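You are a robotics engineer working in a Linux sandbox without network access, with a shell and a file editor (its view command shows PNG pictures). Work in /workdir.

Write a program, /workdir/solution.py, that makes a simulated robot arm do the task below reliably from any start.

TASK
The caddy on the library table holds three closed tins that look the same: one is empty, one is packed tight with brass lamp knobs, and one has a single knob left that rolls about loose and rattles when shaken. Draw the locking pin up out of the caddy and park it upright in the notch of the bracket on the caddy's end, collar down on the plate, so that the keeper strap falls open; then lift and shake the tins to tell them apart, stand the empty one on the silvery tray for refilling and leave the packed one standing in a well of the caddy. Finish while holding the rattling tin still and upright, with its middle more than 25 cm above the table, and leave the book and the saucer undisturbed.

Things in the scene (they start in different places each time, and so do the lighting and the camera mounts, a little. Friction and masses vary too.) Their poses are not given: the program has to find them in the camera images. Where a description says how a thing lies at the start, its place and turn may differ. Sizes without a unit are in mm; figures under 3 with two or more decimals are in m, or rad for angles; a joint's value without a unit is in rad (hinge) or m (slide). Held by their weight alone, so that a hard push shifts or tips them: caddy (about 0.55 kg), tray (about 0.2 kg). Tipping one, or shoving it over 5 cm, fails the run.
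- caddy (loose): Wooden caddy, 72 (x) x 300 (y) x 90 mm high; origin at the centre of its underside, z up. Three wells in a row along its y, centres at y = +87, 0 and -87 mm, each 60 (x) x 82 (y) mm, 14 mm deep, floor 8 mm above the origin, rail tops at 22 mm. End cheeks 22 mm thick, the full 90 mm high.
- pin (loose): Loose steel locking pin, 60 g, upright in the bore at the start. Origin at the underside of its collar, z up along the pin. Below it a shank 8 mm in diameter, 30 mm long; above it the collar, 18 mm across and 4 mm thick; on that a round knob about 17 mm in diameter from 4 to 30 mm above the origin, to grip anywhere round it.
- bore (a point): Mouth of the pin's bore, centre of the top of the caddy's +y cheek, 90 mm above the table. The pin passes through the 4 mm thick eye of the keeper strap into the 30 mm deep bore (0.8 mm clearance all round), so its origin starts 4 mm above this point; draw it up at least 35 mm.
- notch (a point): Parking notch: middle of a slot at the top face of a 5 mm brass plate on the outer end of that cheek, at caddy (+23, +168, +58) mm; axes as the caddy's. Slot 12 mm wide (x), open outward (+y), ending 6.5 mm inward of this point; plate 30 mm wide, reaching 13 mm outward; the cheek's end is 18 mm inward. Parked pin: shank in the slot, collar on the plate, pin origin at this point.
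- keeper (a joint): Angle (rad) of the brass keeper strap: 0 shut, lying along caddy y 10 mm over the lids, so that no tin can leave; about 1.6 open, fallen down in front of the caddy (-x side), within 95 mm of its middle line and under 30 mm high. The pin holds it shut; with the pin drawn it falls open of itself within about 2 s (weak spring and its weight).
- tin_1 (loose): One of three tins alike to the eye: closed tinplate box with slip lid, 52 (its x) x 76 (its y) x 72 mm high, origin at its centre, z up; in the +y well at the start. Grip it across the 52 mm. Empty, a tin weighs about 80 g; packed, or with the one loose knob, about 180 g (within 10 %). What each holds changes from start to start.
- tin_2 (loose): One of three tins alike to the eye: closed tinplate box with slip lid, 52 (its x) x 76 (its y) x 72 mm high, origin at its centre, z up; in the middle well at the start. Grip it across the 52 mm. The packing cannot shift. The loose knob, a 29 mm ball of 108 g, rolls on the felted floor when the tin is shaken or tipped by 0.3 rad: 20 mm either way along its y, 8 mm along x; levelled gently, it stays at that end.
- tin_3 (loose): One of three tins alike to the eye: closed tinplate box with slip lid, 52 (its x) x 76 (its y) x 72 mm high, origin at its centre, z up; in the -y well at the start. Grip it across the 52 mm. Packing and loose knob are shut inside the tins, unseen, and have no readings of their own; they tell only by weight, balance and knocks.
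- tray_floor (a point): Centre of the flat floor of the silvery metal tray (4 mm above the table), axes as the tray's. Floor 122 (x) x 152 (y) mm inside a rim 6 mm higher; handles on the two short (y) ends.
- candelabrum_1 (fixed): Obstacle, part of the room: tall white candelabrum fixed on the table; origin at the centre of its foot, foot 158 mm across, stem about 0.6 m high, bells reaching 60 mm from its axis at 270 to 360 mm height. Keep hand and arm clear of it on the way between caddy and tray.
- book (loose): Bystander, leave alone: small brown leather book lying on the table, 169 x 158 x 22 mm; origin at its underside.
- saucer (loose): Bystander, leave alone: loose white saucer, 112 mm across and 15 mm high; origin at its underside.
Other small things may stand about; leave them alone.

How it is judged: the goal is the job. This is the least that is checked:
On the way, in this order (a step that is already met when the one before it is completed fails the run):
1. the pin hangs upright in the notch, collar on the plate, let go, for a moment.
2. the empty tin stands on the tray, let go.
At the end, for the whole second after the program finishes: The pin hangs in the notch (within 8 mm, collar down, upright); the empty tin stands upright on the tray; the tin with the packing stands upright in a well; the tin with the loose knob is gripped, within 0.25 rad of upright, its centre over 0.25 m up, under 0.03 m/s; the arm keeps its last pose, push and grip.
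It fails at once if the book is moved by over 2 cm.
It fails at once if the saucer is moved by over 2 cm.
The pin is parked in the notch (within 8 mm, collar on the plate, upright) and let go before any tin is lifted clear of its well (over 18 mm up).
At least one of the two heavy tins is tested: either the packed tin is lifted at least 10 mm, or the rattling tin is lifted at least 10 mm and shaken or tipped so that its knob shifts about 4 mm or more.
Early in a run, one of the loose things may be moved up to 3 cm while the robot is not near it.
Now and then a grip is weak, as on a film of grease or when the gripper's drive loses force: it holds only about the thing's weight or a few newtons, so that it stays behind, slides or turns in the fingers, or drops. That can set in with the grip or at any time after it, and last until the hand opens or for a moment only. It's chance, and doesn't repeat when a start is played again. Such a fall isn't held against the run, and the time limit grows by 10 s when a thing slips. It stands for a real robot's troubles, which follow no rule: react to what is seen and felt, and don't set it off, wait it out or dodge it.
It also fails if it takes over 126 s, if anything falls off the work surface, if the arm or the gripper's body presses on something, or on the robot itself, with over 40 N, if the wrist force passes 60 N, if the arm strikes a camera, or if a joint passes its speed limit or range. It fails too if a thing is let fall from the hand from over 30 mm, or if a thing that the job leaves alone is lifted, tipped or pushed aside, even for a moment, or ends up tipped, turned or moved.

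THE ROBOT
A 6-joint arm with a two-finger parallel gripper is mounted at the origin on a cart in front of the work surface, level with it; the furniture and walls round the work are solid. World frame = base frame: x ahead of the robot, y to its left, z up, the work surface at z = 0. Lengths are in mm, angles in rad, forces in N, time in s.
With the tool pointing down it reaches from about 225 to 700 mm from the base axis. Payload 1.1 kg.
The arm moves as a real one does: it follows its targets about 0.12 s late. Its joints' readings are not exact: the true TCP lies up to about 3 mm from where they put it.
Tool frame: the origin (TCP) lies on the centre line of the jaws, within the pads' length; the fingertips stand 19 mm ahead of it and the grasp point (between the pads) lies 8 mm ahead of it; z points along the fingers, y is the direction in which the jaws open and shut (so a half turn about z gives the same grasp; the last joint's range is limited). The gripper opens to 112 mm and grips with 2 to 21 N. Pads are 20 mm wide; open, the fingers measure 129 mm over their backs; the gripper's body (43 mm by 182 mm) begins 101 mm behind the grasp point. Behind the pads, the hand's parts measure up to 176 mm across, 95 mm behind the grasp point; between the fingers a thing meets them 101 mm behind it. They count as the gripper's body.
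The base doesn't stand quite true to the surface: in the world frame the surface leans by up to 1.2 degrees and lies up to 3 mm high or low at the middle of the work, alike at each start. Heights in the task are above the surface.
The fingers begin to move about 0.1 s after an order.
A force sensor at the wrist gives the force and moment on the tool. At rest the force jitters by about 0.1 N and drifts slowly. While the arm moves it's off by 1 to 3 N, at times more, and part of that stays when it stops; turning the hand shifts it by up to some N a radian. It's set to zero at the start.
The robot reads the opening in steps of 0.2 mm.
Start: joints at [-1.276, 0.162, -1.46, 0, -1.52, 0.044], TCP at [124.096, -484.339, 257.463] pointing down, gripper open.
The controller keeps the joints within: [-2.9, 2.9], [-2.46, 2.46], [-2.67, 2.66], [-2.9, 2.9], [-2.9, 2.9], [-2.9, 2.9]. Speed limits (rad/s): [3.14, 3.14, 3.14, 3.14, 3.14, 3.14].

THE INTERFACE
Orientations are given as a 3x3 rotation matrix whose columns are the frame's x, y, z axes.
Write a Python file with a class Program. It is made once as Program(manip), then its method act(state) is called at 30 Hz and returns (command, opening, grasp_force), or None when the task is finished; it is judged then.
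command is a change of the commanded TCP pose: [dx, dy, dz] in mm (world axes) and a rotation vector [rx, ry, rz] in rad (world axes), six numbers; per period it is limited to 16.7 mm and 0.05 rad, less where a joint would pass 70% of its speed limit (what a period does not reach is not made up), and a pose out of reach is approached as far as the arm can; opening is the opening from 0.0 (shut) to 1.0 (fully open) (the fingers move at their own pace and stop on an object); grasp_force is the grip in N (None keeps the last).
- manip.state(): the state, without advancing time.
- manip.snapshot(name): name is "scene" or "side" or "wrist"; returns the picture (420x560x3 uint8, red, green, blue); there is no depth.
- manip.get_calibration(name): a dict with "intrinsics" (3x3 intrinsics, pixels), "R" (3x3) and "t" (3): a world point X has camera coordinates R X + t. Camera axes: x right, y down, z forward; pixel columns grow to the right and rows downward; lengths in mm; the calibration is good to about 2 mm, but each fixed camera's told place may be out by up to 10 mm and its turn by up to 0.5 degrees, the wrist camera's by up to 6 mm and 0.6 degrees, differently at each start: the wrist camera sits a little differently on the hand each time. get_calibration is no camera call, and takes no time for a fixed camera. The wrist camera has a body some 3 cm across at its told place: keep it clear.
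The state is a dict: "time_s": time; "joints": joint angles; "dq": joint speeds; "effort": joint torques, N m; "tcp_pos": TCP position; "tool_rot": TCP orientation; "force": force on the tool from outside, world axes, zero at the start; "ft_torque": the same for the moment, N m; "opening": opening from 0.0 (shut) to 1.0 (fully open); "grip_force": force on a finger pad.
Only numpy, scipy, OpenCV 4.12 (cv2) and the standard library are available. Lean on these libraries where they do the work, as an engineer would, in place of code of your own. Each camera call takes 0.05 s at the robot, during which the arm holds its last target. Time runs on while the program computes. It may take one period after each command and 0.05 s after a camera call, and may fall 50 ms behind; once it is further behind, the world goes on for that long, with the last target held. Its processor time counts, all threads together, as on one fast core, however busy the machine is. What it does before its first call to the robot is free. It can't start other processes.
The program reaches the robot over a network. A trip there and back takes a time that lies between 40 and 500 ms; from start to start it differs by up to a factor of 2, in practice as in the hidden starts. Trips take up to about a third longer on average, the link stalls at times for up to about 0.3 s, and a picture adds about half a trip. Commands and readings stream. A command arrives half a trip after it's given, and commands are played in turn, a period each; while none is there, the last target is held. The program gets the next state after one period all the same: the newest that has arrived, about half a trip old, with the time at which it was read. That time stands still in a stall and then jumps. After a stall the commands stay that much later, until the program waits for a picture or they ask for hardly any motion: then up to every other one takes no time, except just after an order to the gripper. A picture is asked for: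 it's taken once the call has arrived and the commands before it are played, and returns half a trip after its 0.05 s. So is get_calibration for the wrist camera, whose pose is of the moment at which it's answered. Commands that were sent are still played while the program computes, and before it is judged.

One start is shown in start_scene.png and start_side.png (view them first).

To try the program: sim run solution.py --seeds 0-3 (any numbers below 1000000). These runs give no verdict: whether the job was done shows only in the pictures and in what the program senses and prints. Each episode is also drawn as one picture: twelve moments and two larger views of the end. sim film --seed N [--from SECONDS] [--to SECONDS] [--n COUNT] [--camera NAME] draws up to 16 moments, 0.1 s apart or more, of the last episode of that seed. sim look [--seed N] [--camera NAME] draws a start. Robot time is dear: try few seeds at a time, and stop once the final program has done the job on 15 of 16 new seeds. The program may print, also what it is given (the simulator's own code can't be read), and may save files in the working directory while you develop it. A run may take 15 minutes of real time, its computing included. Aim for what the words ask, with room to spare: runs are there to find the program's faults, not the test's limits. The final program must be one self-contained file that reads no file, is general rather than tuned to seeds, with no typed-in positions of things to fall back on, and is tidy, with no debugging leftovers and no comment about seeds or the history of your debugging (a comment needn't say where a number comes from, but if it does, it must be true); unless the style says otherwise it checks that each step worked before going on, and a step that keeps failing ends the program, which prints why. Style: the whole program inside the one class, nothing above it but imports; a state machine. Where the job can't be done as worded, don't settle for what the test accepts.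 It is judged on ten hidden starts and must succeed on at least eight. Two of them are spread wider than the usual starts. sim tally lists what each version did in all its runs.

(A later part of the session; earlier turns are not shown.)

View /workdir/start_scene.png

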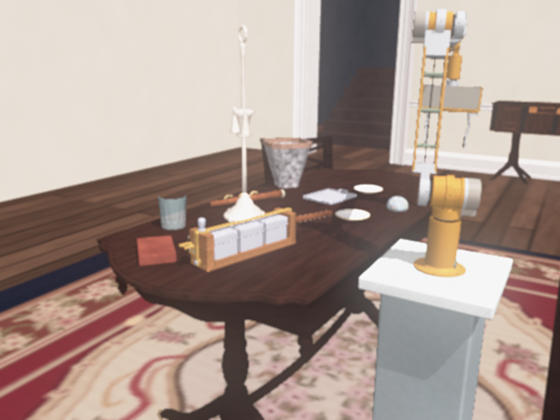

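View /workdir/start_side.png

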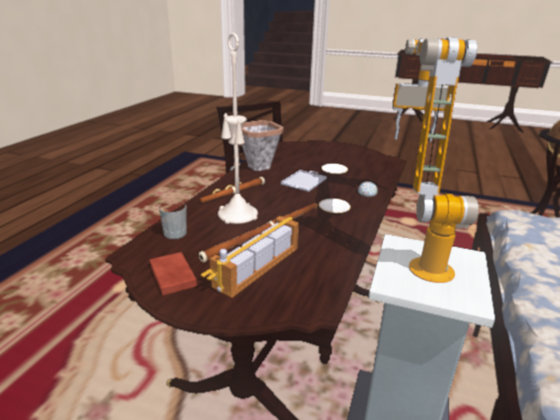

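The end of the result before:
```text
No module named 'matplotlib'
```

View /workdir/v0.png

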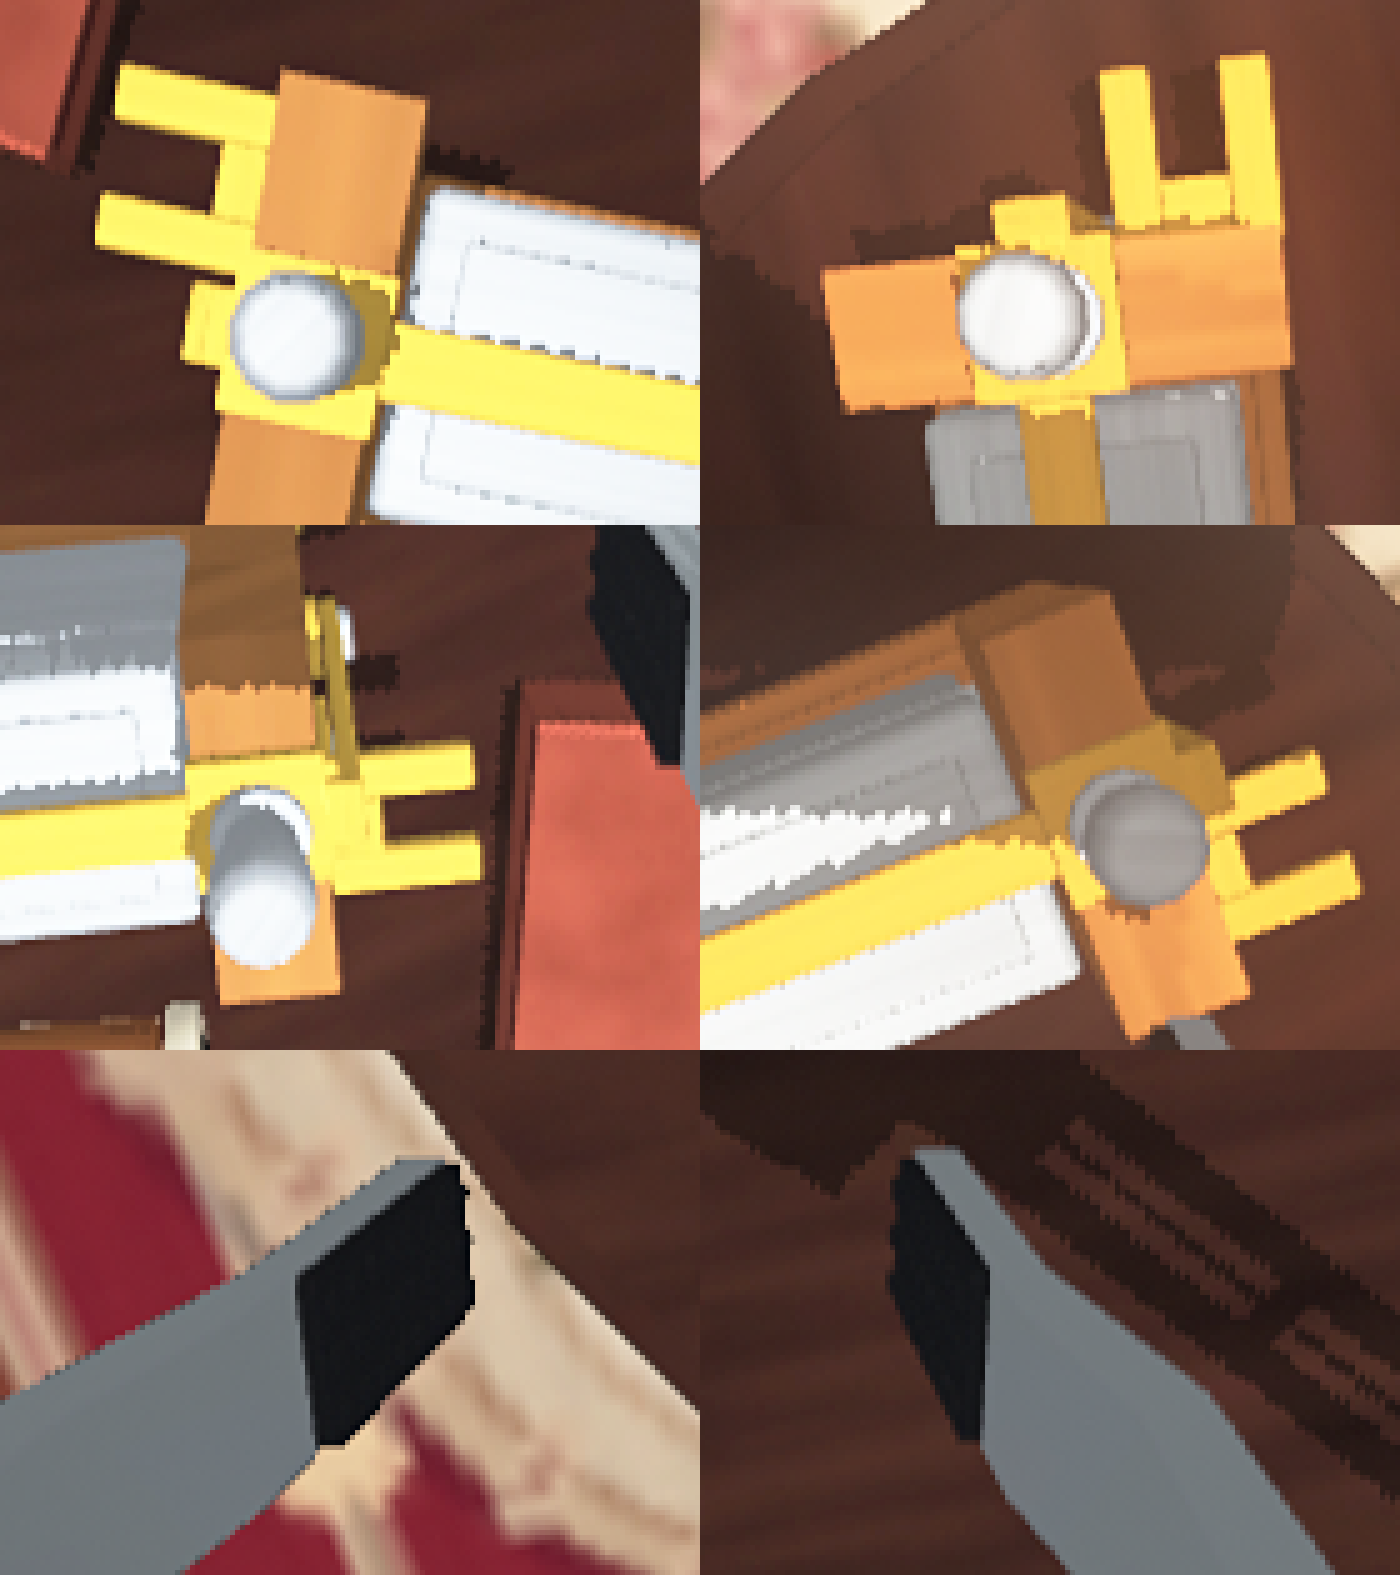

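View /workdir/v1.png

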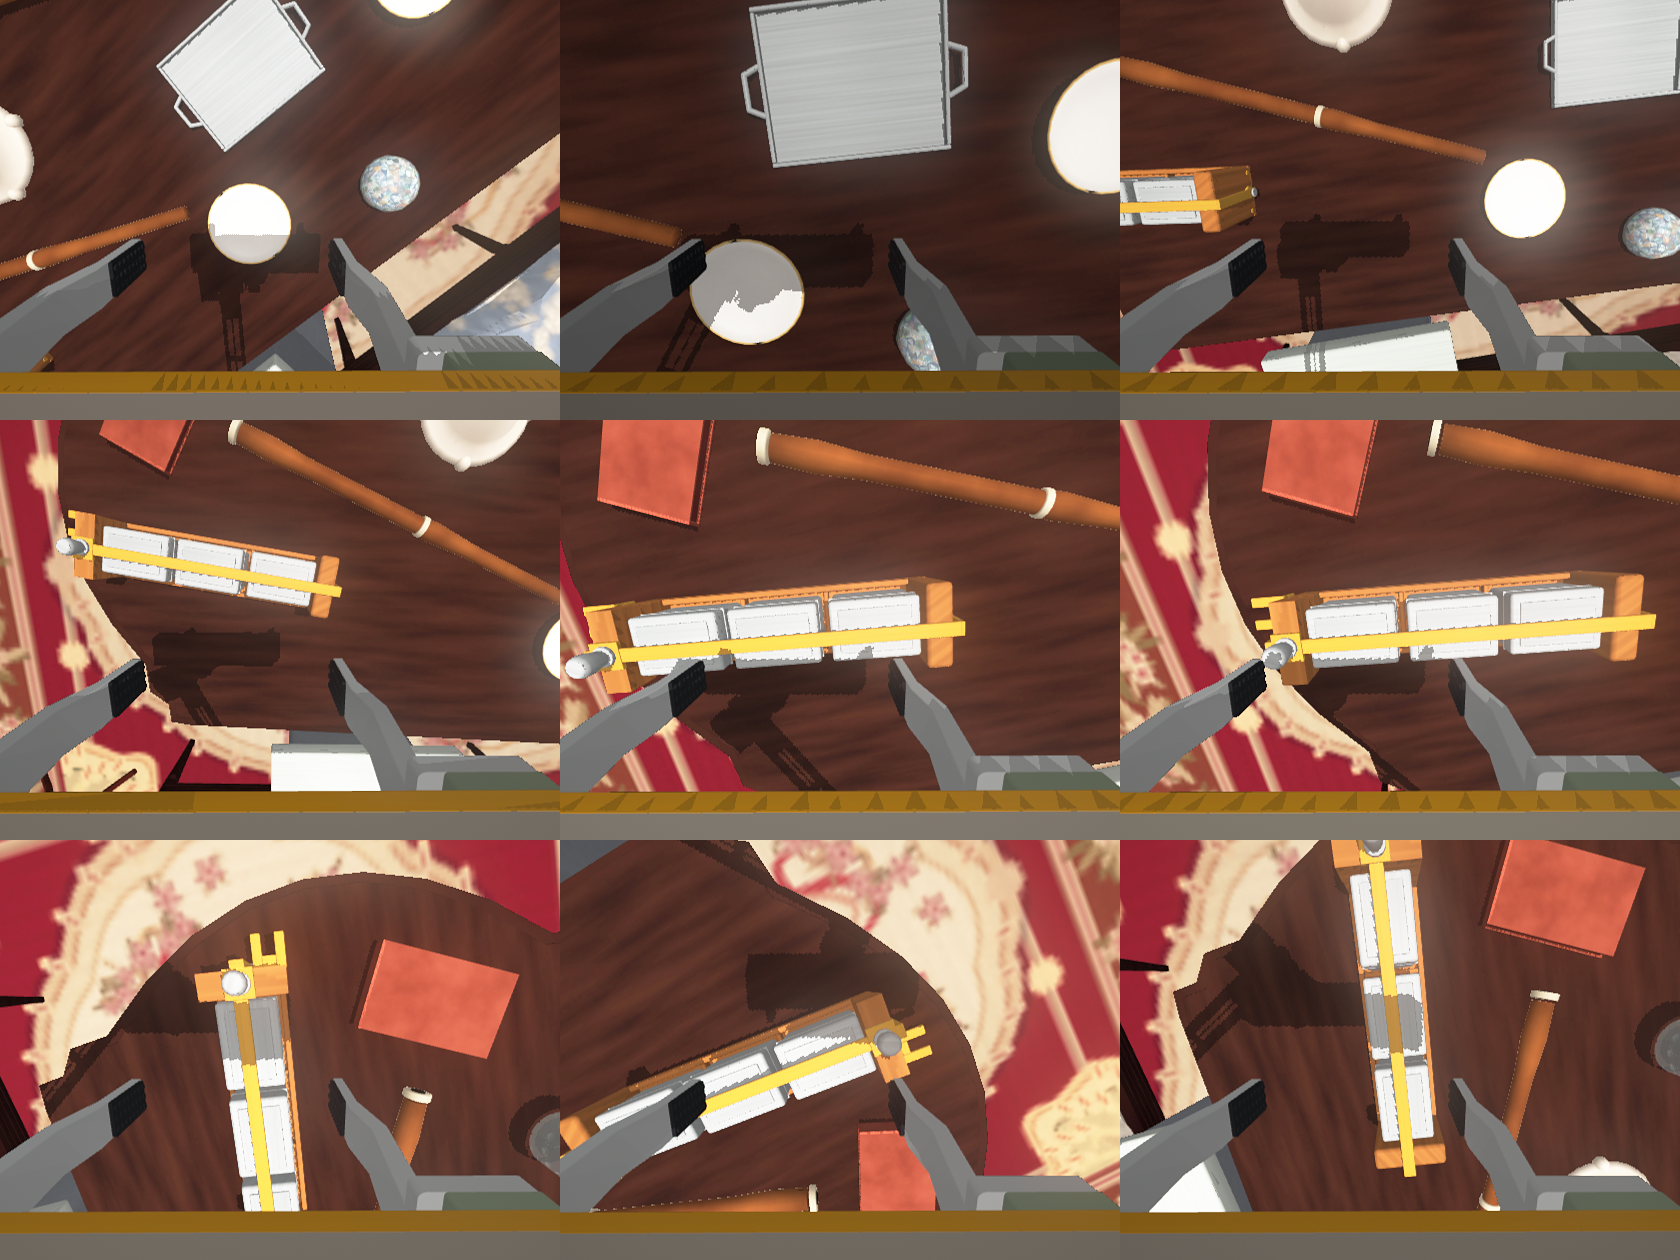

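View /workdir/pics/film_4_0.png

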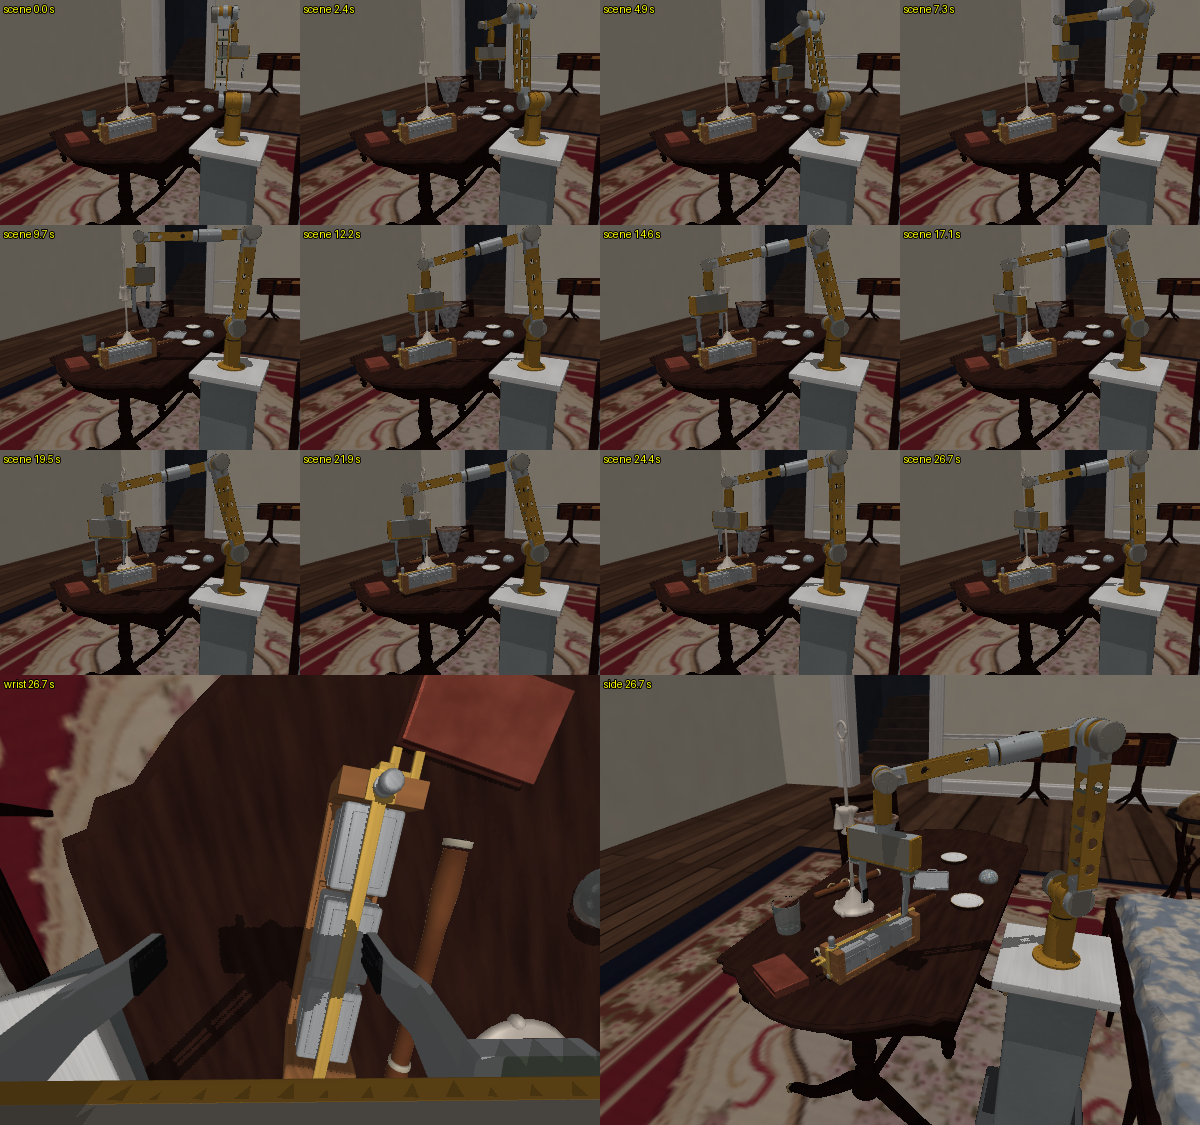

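```bash
cd /workdir; cat > pl.py <<'E'
import numpy as np,cv2
def plot(t,series,fn,W=1600,H=230,marks=()):
    t=np.array(t);out=[]
    for name,y in series:
        y=np.array(y,float).reshape(len(t),-1);im=np.full((H,W,3),255,np.uint8);lo,hi=y.min(),y.max()+1e-9
        X=lambda t_:60+(t_-t[0])/(t[-1]-t[0])*(W-70);Y=lambda v:H-15-(v-lo)/(hi-lo)*(H-30)
        for v in np.linspace(lo,hi,6): cv2.line(im,(60,int(Y(v))),(W,int(Y(v))),(225,)*3);cv2.putText(im,'%.3f'%v,(0,int(Y(v))),0,.4,0)
        st=max(1,int((t[-1]-t[0])/30))
        for v in range(int(t[0])+1,int(t[-1])+1,st): cv2.line(im,(int(X(v)),0),(int(X(v)),H),(225,)*3);cv2.putText(im,str(v),(int(X(v)),H-2),0,.4,0)
        for k in range(y.shape[1]): cv2.polylines(im,[np.c_[X(t),Y(y[:,k])].astype(np.int32)],False,[(0,0,255),(0,160,0),(255,0,0),(0,0,0),(200,0,200),(0,160,200)][k%6],1,cv2.LINE_AA)
        cv2.putText(im,name,(70,14),0,.5,0);out.append(im)
    cv2.imwrite(fn,np.vstack(out))
E
python3 - <<'E'
import pickle,numpy as np
from pl import plot
P,L=pickle.load(open(f'/workdir/d/p1_0.pk','rb'))
t=[s['time_s'] for s in L]
g=lambda k:np.array([s[k] for s in L])
plot(t,[('F',g('force')),('Fz',g('force')[:,2]),('T',g('ft_torque')),('p',g('tcp_pos')),('q',g('joints'))],'v1.png')
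print(np.round(np.diff(t)[:200],3))
for p in P[2:]:
  R=np.array(p['st']['tool_rot']);c=p['cal'];print(R.T@(-np.array(c['R']).T@c['t']-p['st']['tcp_pos']), np.round(p['st']['ft_torque'],3))
E
```

View /workdir/v1.png

```text
[0.817 0.025 0.033 0.05  0.017 0.033 0.058 0.008 0.033 0.033 0.033 0.05
 0.042 0.033 0.025 0.017 0.033 0.05  0.033 0.025 0.033 0.05  0.008 0.033
 0.05  0.017 0.033 0.042 0.042 0.033 0.033 0.017 0.025 0.058 0.017 0.033
 0.05  0.017 0.017 0.033 0.075 0.025 0.017 0.033 0.05  0.033 0.025 0.033
 0.042 0.033 0.033 0.042 0.017 0.033 0.792 0.033 0.042 0.033 0.033 0.025
 0.008 0.033 0.058 0.042 0.033 0.025 0.033 0.025 0.033 0.033 0.025 0.025
 0.058 0.042 0.025 0.033 0.042 0.025 0.033 0.033 0.033 0.033 0.042 0.033
 0.033 0.025 0.033 0.025 0.042 0.042 0.033 0.025 0.033 0.017 0.033 0.05
 0.767 0.033 0.033 0.017 0.017 0.033 0.042 0.058 0.025 0.042 0.033 0.033
 0.033 0.033 0.042 0.033 0.033 0.033 0.017 0.033 0.05  0.033 0.025 0.033
 0.017 0.033 0.05  0.042 0.025 0.017 0.033 0.05  0.033 0.017 0.033 0.042
 0.042 0.033 0.033 0.033 0.033 0.017 0.058 0.033 0.033 0.033 0.025 0.017
 0.033 0.05  0.033 0.033 0.033 0.025 0.05  0.025 0.033 0.775 0.033 0.017
 0.033 0.025 0.033 0.05  0.033 0.025 0.033 0.05  0.025 0.05  0.033 0.033
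 0.017 0.017 0.058 0.042 0.033 0.008 0.033 0.05  0.033 0.042 0.033 0.017
 0.033 0.05  0.017 0.05  0.033 0.033 0.025 0.033 0.017 0.033 0.042 0.042
 0.033 0.    0.075 0.025 0.033 0.017 0.033 0.05 ]
[  65.44649952   20.64282355 -153.27820194] [-0.041  0.142  0.026]
[  65.16430615   22.04695615 -153.07886025] [-0.095  0.247  0.05 ]
[  65.58865473   20.88210667 -153.46231604] [-0.093  0.231  0.055]
[  65.56888163   22.18055612 -153.28153314] [-0.142  0.252  0.064]
[  65.26738801   21.74926072 -153.04735141] [-0.082  0.227  0.039]
[  65.61428386   21.69921924 -153.57607758] [-0.085  0.241  0.041]
[  65.3128457    21.91992582 -153.29686638] [-0.459  0.197  0.126]
[  65.3448898    21.96570052 -153.28937031] [-0.46  -0.097  0.108]
[  65.34033871   21.97357109 -153.29282226] [-0.437  0.208  0.127]
```

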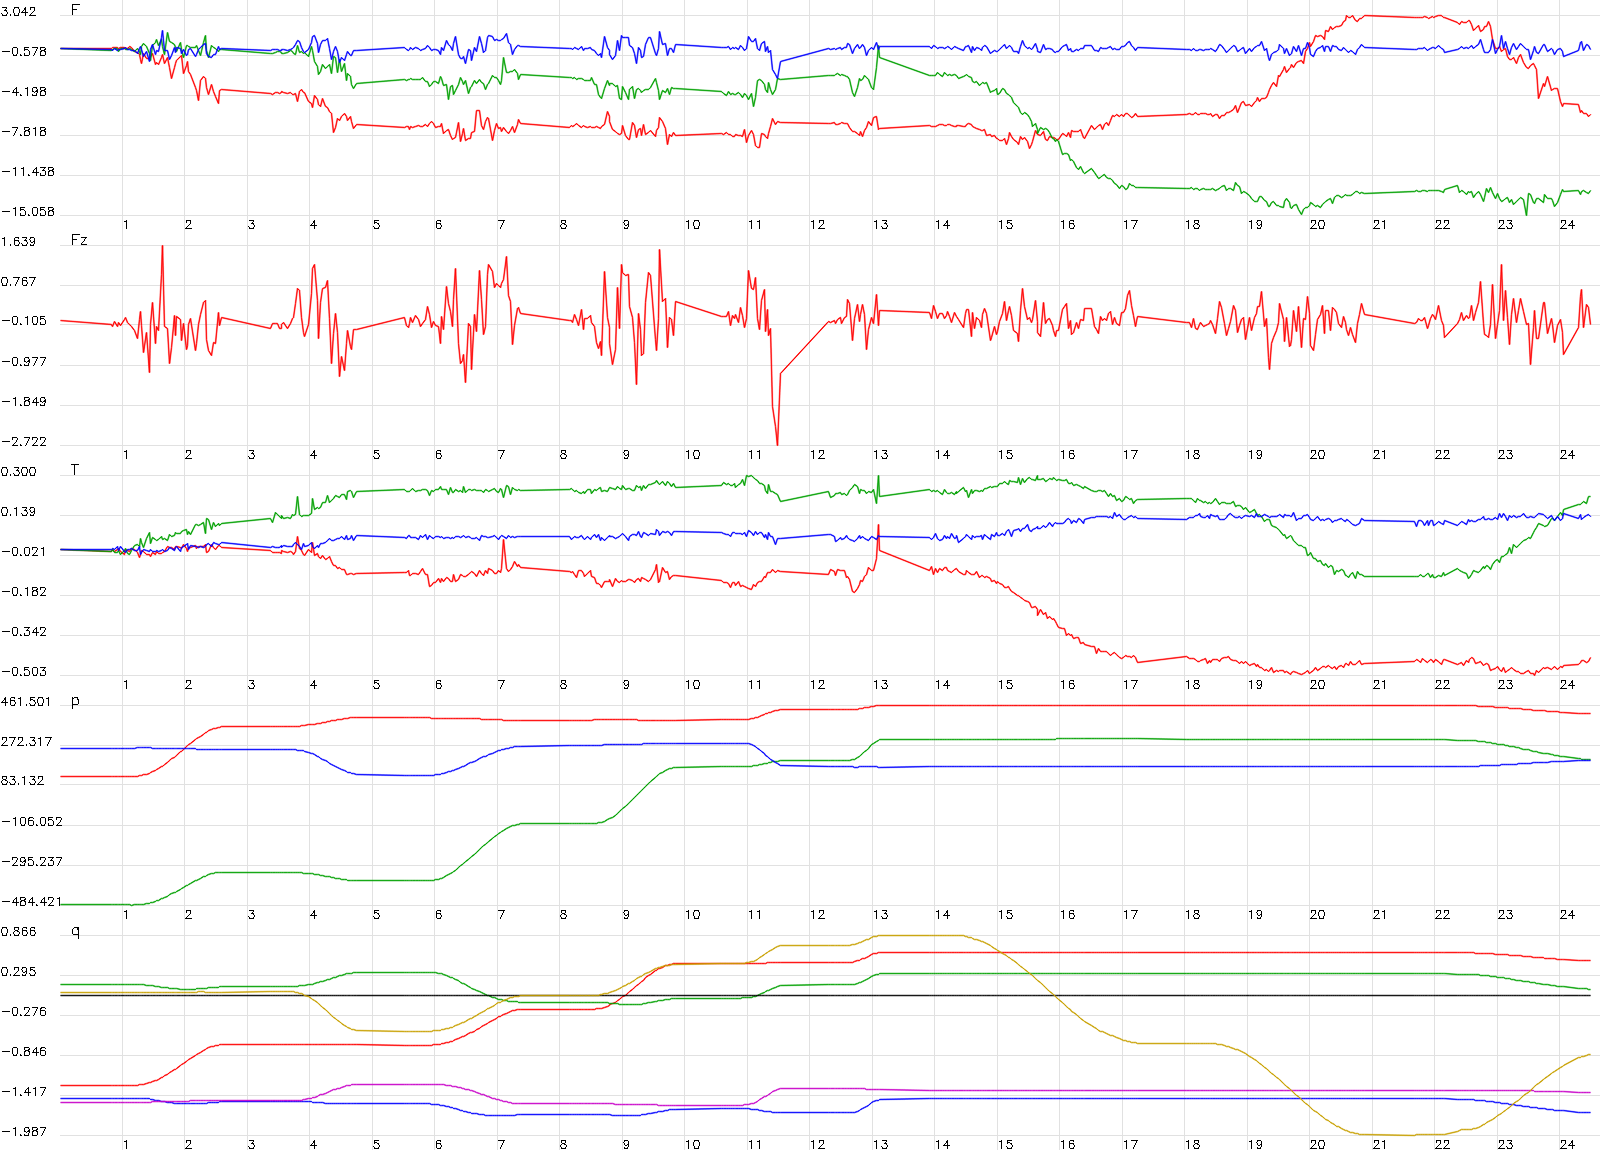

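```bash
cd /workdir; cat > per.py <<'E'
import numpy as np, cv2, pickle, itertools
from scipy.optimize import least_squares
from scipy.spatial.transform import Rotation as Ro
def pose(p=(0,0,0),r=(0,0,0)):
    T=np.eye(4);T[:3,:3]=Ro.from_rotvec(r).as_matrix();T[:3,3]=p;return T
def ap(T,X): return X@T[:3,:3].T+T[:3,3]
def classes(im):
    h,s,v=cv2.split(cv2.cvtColor(im,cv2.COLOR_RGB2HSV))
    return dict(brass=(h>=19)&(h<=35)&(s>90)&(v>70),wood=(h>=9)&(h<19)&(s>90)&(v>85),steel=(s<55)&(v>70),pad=(v<36))
def proj(K,T,X):
    c=ap(T,X)@K.T; return c[:,:2]/c[:,2:]
def outline(boxes,eye,step=4):
    P,D,C,I=[],[],[],[]
    for n,(kind,lo,hi) in enumerate(boxes):
        b=np.array([lo,hi],float);front=np.array([eye<b[0],eye>b[1]])
        for a in range(3):
            j,k=(a+1)%3,(a+2)%3
            for sj,sk in itertools.product((0,1),(0,1)):
                L=b[1,a]-b[0,a]
                if front[sj,j]==front[sk,k] or L<6: continue
                m=max(2,int(L/step));p=np.zeros((m,3));p[:,a]=np.linspace(b[0,a]+2,b[1,a]-2,m);p[:,j]=b[sj,j];p[:,k]=b[sk,k]
                d=np.zeros(3)
                if front[sj,j]: d[k]=2*sk-1
                else: d[j]=2*sj-1
                P.append(p);D.append(np.tile(np.r_[np.eye(3)[a],d],(m,1)));I+=[n]*m
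    P,D,I=np.vstack(P),np.vstack(D),np.array(I)
    ok=np.ones(len(P),bool)
    for kind,lo,hi in boxes:
        with np.errstate(all='ignore'): t=(np.array([np.add(lo,.2),np.add(hi,-.2)])[:,None]-P)/(eye-P)
        ok&=~(np.maximum(t.min(0).max(1),0)<t.max(0).min(1))
    return P[ok],D[ok],I[ok]
def match(im,cl,K,T,boxes,r):
    eye=np.linalg.inv(T)[:3,3]
    P,D,I=outline(boxes,eye)
    u=proj(K,T,P);t=proj(K,T,P+D[:,:3])-u;o=proj(K,T,P+D[:,3:])-u
    n=t[:,::-1]*[1,-1];n/=np.linalg.norm(n,axis=1)[:,None];n*=np.sign((n*o).sum(1))[:,None]
    s=np.arange(-r-2,r+2.1,.5);g=(u[:,None]+s[None,:,None]*n[:,None]).astype(np.float32)
    rgb=cv2.remap(im.astype(np.float32),g,None,cv2.INTER_LINEAR)
    ins=np.zeros(g.shape[:2],bool);kinds=np.array([b[0] for b in boxes])[I]
    for k in set(kinds):
        if k in cl: ins[kinds==k]=cv2.remap(cl[k].astype(np.uint8),g[kinds==k],None,cv2.INTER_NEAREST)>0
    gr=np.zeros(g.shape[:2]);gr[:,1:-1]=np.linalg.norm(rgb[:,2:]-rgb[:,:-2],axis=2)
    sc=gr[:,4:-4]*(ins[:,:-8]&~ins[:,8:])/(1+(s[4:-4]/r)**2)
    j=sc.argmax(1)+4;w=np.take_along_axis(gr,j[:,None]+np.arange(-2,3),1)**2
    off=s[j]+(w*np.arange(-1,1.1,.5)).sum(1)/(w.sum(1)+1e-9)
    ok=(sc.max(1)>8)&(u[:,0]>r)&(u[:,0]<560-r)&(u[:,1]>r)&(u[:,1]<365)
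    return P[ok],n[ok],(u+off[:,None]*n)[ok],I[ok],D[ok],u
def load(f):
    P,L=pickle.load(open(f,'rb'));V=[]
    for p in P:
        if p['c']!='wrist':continue
        T=np.eye(4);T[:3,:3]=p['st']['tool_rot'];T[:3,3]=p['st']['tcp_pos'];V.append(dict(im=p['im'],T=T,cl=classes(p['im']),K=np.array(p['cal']['intrinsics']),cal=p['cal']))
    c=V[-1]['cal'];C=np.eye(4);C[:3,:3]=c['R'];C[:3,3]=c['t']
    return V,C@V[-1]['T']
E
cat > t1.py <<'E'
from per import *
np.set_printoptions(precision=2,suppress=True,linewidth=150)
B=[('wood',(-36,128,0),(36,150,90)),('wood',(-36,-150,0),(36,-128,90)),('wood',(-36,-128,0),(36,128,22)),('brass',(-6,-156,90),(6,128,94)),('brass',(-13,127,90),(13,151,94)),('brass',(8,150,53),(17,181,58)),('brass',(29,150,53),(38,181,58)),('brass',(17,150,53),(29,161.5,58))]+[('x',(-26,y-38,8),(26,y+38,80)) for y in(-87,0,87)]+[('x',(-9,130,94),(9,148,124))]
for sd in (0,1):
  V,C=load(f'd/p1_{sd}.pk');K=V[0]['K'];V=V[3:]
  v=V[0];W=v['T']@np.linalg.inv(C)
  ys,xs=np.nonzero(v['cl']['brass'][:300]);d=np.c_[xs,ys,np.ones(len(xs))]@np.linalg.inv(K).T@W[:3,:3].T;X=W[:3,3]+d*((92-W[2,3])/d[:,2:])
  X=X[np.linalg.norm(X-np.median(X,0),axis=1)<230]
  (cx,cy),_,_=cv2.minAreaRect(X[:,:2].astype(np.float32));a=np.linalg.svd(X[:,:2]-X[:,:2].mean(0),full_matrices=0)[2][0];a*=np.sign(a[1])
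  s=X[:,:2]@a;c=X[:,:2].mean(0);c=c+a*(s.min()+156-c@a)
  x=np.r_[c,0,0,0,np.arctan2(-a[0],a[1]),np.zeros(6)]
  for r in (14,10,6,4,3,2,2):
    f=lambda x,v:pose(x[6:9],x[9:])@C@np.linalg.inv(v['T'])@pose(x[:3],x[3:6])
    M=[match(v['im'],v['cl'],K,f(x,v),B,r) for v in V]
    res=lambda x:[((proj(K,f(x,v),m[0])-m[2])*m[1]).sum(1) for v,m in zip(V,M)]
    x=least_squares(lambda x:np.r_[np.concatenate(res(x)),x[6:9]/3,x[9:]/.006],x,loss='soft_l1',x_scale=[1,1,1,.01,.01,.01]*2).x
  print(x[:3],x[3:6]*57.3,x[6:9],x[9:]*57.3,[(len(r),round(np.median(abs(r)),2)) for r in res(x)])
  R=np.concatenate(res(x));I=np.concatenate([m[3] for m in M]);D=np.vstack([m[4] for m in M])
  for i in range(8):
    print(i,[(ax,sg,int(k.sum()),round(-np.median(R[k]),2)) for ax in range(3) for sg in(-1,1) for k in [(I==i)&(D[:,3+ax]==sg)] if k.sum()>4])
  o=[]
  for v,m in zip(V,M):
    im=cv2.resize(v['im'],None,fx=2,fy=2)
    for p in m[5]: cv2.circle(im,tuple((p*2+.5).round().astype(int)),1,(255,0,255),-1)
    for p in m[2]: cv2.circle(im,tuple((p*2+.5).round().astype(int)),1,(0,200,0),-1)
    o.append(im[:760])
  cv2.imwrite(f'v{sd}.png',np.vstack([np.hstack(o[k:k+2]) for k in (0,2,4)])[...,::-1])
  # pad corner rays
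  pickle.dump((x,C),open(f'd/ba{sd}.pk','wb'))
E
python3 t1.py | sed 's/np.float64//g'
```

View /workdir/v0.png

```text
[472.78 144.46  -3.87] [ -1.45  -0.72 -26.43] [-1.23  5.39  0.53] [ 0.38  0.26 -0.82] [(417, (0.31)), (332, (0.73)), (365, (0.27)), (195, (0.78)), (236, (0.64)), (313, (0.44))]
0 [(0, -1, 62, (-0.48)), (0, 1, 103, (0.59)), (1, -1, 40, (-0.07)), (1, 1, 67, (-0.47)), (2, -1, 41, (-0.08))]
1 [(0, -1, 47, (-1.39)), (0, 1, 54, (-0.31)), (1, -1, 48, (-0.42)), (2, -1, 10, (-0.99))]
2 [(0, -1, 134, (0.0)), (0, 1, 195, (-0.23)), (1, -1, 11, (-0.06)), (1, 1, 10, (-0.02)), (2, -1, 170, (-0.2))]
3 [(0, -1, 197, (-0.03)), (0, 1, 250, (-0.22)), (1, -1, 6, (1.66)), (1, 1, 5, (1.62)), (2, -1, 200, (-0.21))]
4 [(0, -1, 16, (-1.08)), (0, 1, 14, (-0.74)), (2, -1, 38, (-0.65))]
5 [(0, 1, 21, (-0.27)), (1, 1, 9, (-0.21)), (2, -1, 23, (-0.7))]
6 [(0, 1, 31, (-0.23)), (1, 1, 10, (-0.5)), (2, -1, 23, (-0.72))]
7 [(1, 1, 6, (-0.14))]
[450.88 226.15  -4.8 ] [ -1.12  -0.47 -10.11] [-7.76  3.51  0.03] [ 0.17  0.58 -0.51] [(402, (0.3)), (329, (0.82)), (335, (0.65)), (214, (0.56)), (270, (0.53)), (341, (0.33))]
0 [(0, -1, 69, (-0.85)), (0, 1, 72, (1.09)), (1, -1, 10, (0.59)), (1, 1, 114, (0.05)), (2, -1, 15, (0.29))]
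1 [(0, -1, 31, (-2.16)), (0, 1, 50, (0.07)), (1, -1, 117, (-0.17)), (2, -1, 15, (-0.55))]
2 [(0, -1, 122, (-0.25)), (0, 1, 192, (-0.08)), (1, -1, 15, (-0.01)), (1, 1, 17, (0.52)), (2, -1, 192, (-0.62))]
3 [(0, -1, 302, (-0.11)), (0, 1, 39, (-1.32)), (1, -1, 9, (2.2)), (1, 1, 6, (2.16)), (2, -1, 342, (-0.19))]
4 [(0, -1, 16, (-0.54)), (1, -1, 6, (0.75)), (1, 1, 5, (-0.12)), (2, -1, 39, (-1.49))]
5 [(0, -1, 11, (-0.96)), (0, 1, 5, (-0.14)), (1, 1, 8, (-0.76)), (2, -1, 12, (-0.07))]
6 [(0, -1, 10, (-1.3)), (0, 1, 14, (0.03)), (1, 1, 9, (-0.74)), (2, -1, 20, (-0.08))]
7 [(1, 1, 6, (-0.08))]
```

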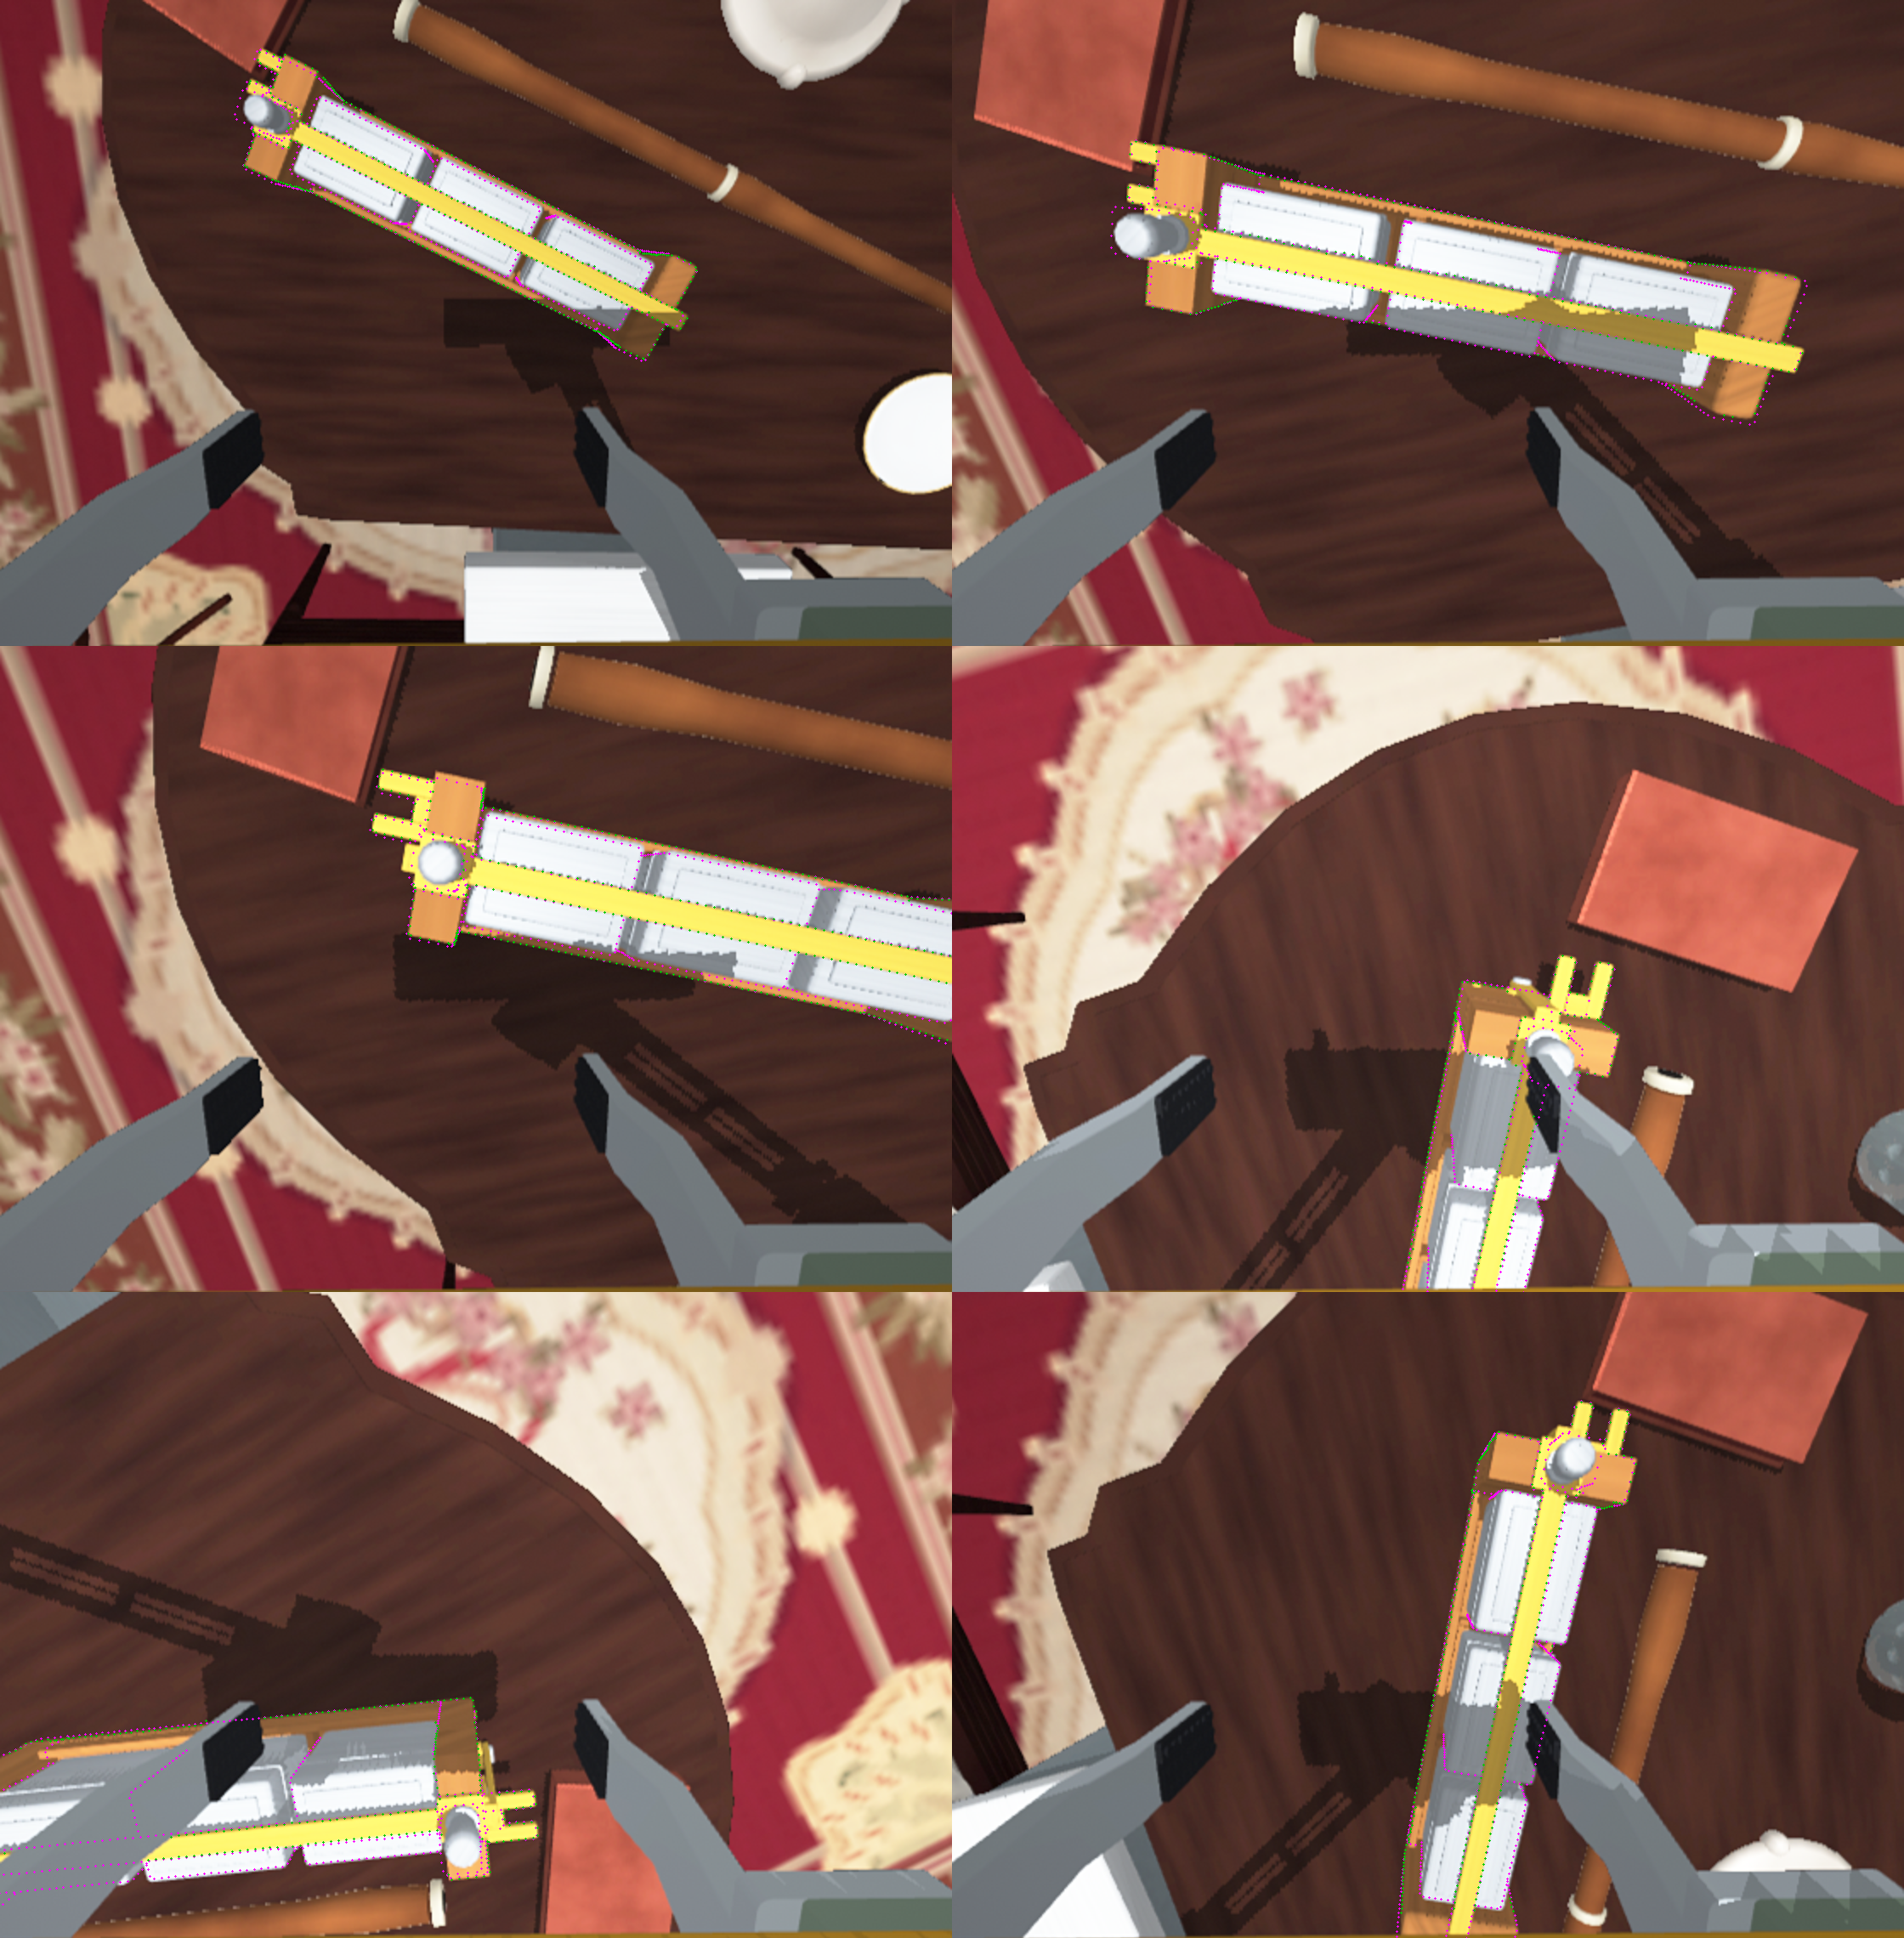

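```bash
cd /workdir; cat > t2.py <<'E'
from per import *
import per
np.set_printoptions(precision=3,suppress=True,linewidth=150)
B=[('wood',(-36,128,0),(36,150,90)),('wood',(-36,-150,0),(36,-128,90)),('wood',(-36,-128,0),(36,128,22)),('brass',(-6,-157,90),(6,128,94)),('brass',(-12,127,90),(12,151,94)),('brass',(8,150,53),(17,181,58)),('brass',(29,150,53),(38,181,58)),('brass',(17,150,53),(29,161.5,58))]+[('x',(-26,y-38,8),(26,y+38,80)) for y in(-87,0,87)]+[('x',(-9,130,94),(9,148,124))]
def pj(K,T,X,k):
    c=ap(T,X);n=c[:,:2]/c[:,2:];n=n*(1+k[1]+k[0]*(n**2).sum(1,keepdims=True));return n*K[0,0]+K[:2,2]
for sd in (0,1):
  V,C=load(f'd/p1_{sd}.pk');K=V[0]['K'];V=V[3:];x0,_=pickle.load(open(f'd/ba{sd}.pk','rb'))
  Ts=[pose(x0[6:9],x0[9:])@C@np.linalg.inv(v['T'])@pose(x0[:3],x0[3:6]) for v in V]
  M=[match(v['im'],v['cl'],K,T,B,4) for v,T in zip(V,Ts)]
  for mode in ('none','k','kf'):
    mk=np.array([mode!='none',mode=='kf'])
    res=lambda x:[((pj(K,T@pose(x[2+6*i:5+6*i],x[5+6*i:8+6*i]),m[0],x[:2]*mk)-m[2])*m[1]).sum(1) for i,(T,m) in enumerate(zip(Ts,M))]
    x=least_squares(lambda x:np.concatenate(res(x)),np.zeros(38),loss='cauchy',f_scale=.5,x_scale='jac').x
    print(mode,x[:2],[round(float(np.median(abs(r))),2) for r in res(x)])
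    res=lambda x:[((pj(K,pose(x[8:11],x[11:])@C@np.linalg.inv(v['T'])@pose(x[2:5],x[5:8]),m[0],x[:2]*mk)-m[2])*m[1]).sum(1) for v,m in zip(V,M)]
    x=least_squares(lambda x:np.concatenate(res(x)),np.r_[0,0,x0],loss='cauchy',f_scale=.5,x_scale='jac').x
    print('  joint',x[:5],x[5:8]*57.3,x[8:11],x[11:]*57.3,[round(float(np.median(abs(r))),2) for r in res(x)])
  R=np.concatenate(res(x));I=np.concatenate([m[3] for m in M]);D=np.vstack([m[4] for m in M])
  for i in range(8):
    print(i,[(ax,sg,int(k.sum()),round(-float(np.median(R[k])),2)) for ax in range(3) for sg in(-1,1) for k in [(I==i)&(D[:,3+ax]==sg)] if k.sum()>4])
  im=V[1]['im'].astype(float)
  e=[]
  for c in range(5,560,30):
    col=im[360:420,c-4:c+5].mean(1);g=np.abs(np.diff(col[:,2]))*(np.arange(59)>28);j=g.argmax();e.append(360+(g[j-2:j+3]*np.arange(j-2,j+3)).sum()/g[j-2:j+3].sum())
  print(np.array(e))
E
python3 t2.py
```

```text
none [-236.978 -274.352] [0.17, 0.33, 0.21, 0.29, 0.22, 0.36]
  joint [       0.    11792590.554      472.648      144.573     -190.386] [ -1.525  -0.53  -26.481] [  -2.664   48.992 -180.581] [ 0.405  0.465 -0.802] [0.29, 0.66, 0.27, 0.78, 0.67, 0.46]
k [ 0.016 72.179] [0.19, 0.34, 0.18, 0.29, 0.26, 0.37]
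  joint [        0.001 -34515378.342       472.66        144.578      -184.694] [ -1.519  -0.525 -26.483] [  -2.682   47.686 -174.925] [ 0.407  0.468 -0.801] [0.29, 0.66, 0.28, 0.78, 0.68, 0.46]
kf [0.017 0.035] [0.19, 0.31, 0.18, 0.26, 0.25, 0.33]
  joint [   0.002   -0.012  472.807  144.552 -187.919] [ -1.597  -0.594 -26.416] [  -1.999   49.255 -181.789] [ 0.493  0.378 -0.757] [0.28, 0.64, 0.3, 0.74, 0.68, 0.49]
0 [(0, -1, 63, -0.21), (0, 1, 109, 0.68), (1, -1, 43, 0.07), (1, 1, 67, -0.4), (2, -1, 43, -0.16)]
1 [(0, -1, 54, -1.73), (0, 1, 53, -0.15), (1, -1, 53, -0.58), (2, -1, 10, -1.17)]
2 [(0, -1, 134, -0.03), (0, 1, 195, -0.18), (1, -1, 12, -0.07), (1, 1, 10, -0.1), (2, -1, 170, -0.28)]
3 [(0, -1, 197, -0.07), (0, 1, 249, -0.28), (1, -1, 6, 0.28), (1, 1, 10, 1.69), (2, -1, 200, -0.14)]
4 [(0, -1, 15, 0.23), (0, 1, 14, 0.31), (2, -1, 38, 0.04)]
5 [(0, 1, 21, -0.13), (1, 1, 9, -0.43), (2, -1, 23, -0.68)]
6 [(0, 1, 31, -0.22), (1, 1, 10, -0.65), (2, -1, 23, -0.67)]
7 [(1, 1, 6, -0.67)]
[401.668 401.357 401.232 400.94  400.505 400.301 399.924 399.556 399.376 399.167 398.678 398.372 398.216 397.891 397.5   397.297 396.94  396.563
 396.371]
none [89435.896 91030.132] [0.22, 0.43, 0.48, 0.32, 0.35, 0.24]
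  joint [      0.    -281335.842     450.645     226.455    -692.196] [-0.996 -0.449 -9.915] [ -13.969  160.796 -669.645] [ 0.17   0.736 -0.328] [0.32, 0.85, 0.7, 0.31, 0.53, 0.34]
k [        0.043 -27792108.368] [0.24, 0.39, 0.44, 0.3, 0.29, 0.21]
  joint [      0.029 -248024.946     450.295     226.755   -1195.879] [-1.273 -0.271 -9.795] [  -24.405   280.859 -1155.666] [ 0.364  0.974 -0.225] [0.32, 0.64, 0.55, 0.27, 0.5, 0.3]
kf [0.062 0.028] [0.23, 0.35, 0.42, 0.31, 0.31, 0.19]
  joint [    0.034     0.016   450.24    226.856 -1154.276] [-1.22  -0.26  -9.823] [  -25.073   269.118 -1110.971] [ 0.278  1.027 -0.24 ] [0.28, 0.65, 0.51, 0.24, 0.54, 0.31]
0 [(0, -1, 69, -0.9), (0, 1, 72, 1.29), (1, -1, 10, -0.09), (1, 1, 120, 0.2), (2, -1, 15, 0.21)]
1 [(0, -1, 59, -2.75), (0, 1, 50, -0.01), (1, -1, 117, 0.01), (2, -1, 15, -0.58)]
2 [(0, -1, 122, -0.01), (0, 1, 192, -0.04), (1, -1, 15, -0.14), (1, 1, 18, -0.07), (2, -1, 192, -0.51)]
3 [(0, -1, 305, -0.13), (0, 1, 39, -1.04), (1, -1, 12, 1.86), (1, 1, 13, 2.62), (2, -1, 342, -0.13)]
4 [(0, -1, 15, 0.32), (1, -1, 6, 0.36), (1, 1, 6, 0.69), (2, -1, 40, -0.68)]
5 [(0, -1, 11, -1.66), (0, 1, 5, 0.26), (1, 1, 10, -1.08), (2, -1, 12, 0.79)]
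6 [(0, -1, 10, -2.09), (0, 1, 14, 0.98), (1, 1, 10, -1.47), (2, -1, 20, 0.1)]
7 [(1, 1, 6, 0.15)]
[392.406 392.317 392.141 391.85  391.862 391.475 391.464 391.366 391.369 391.138 390.879 390.863 390.483 390.52  390.408 390.438 390.272 390.001
 389.947]
```

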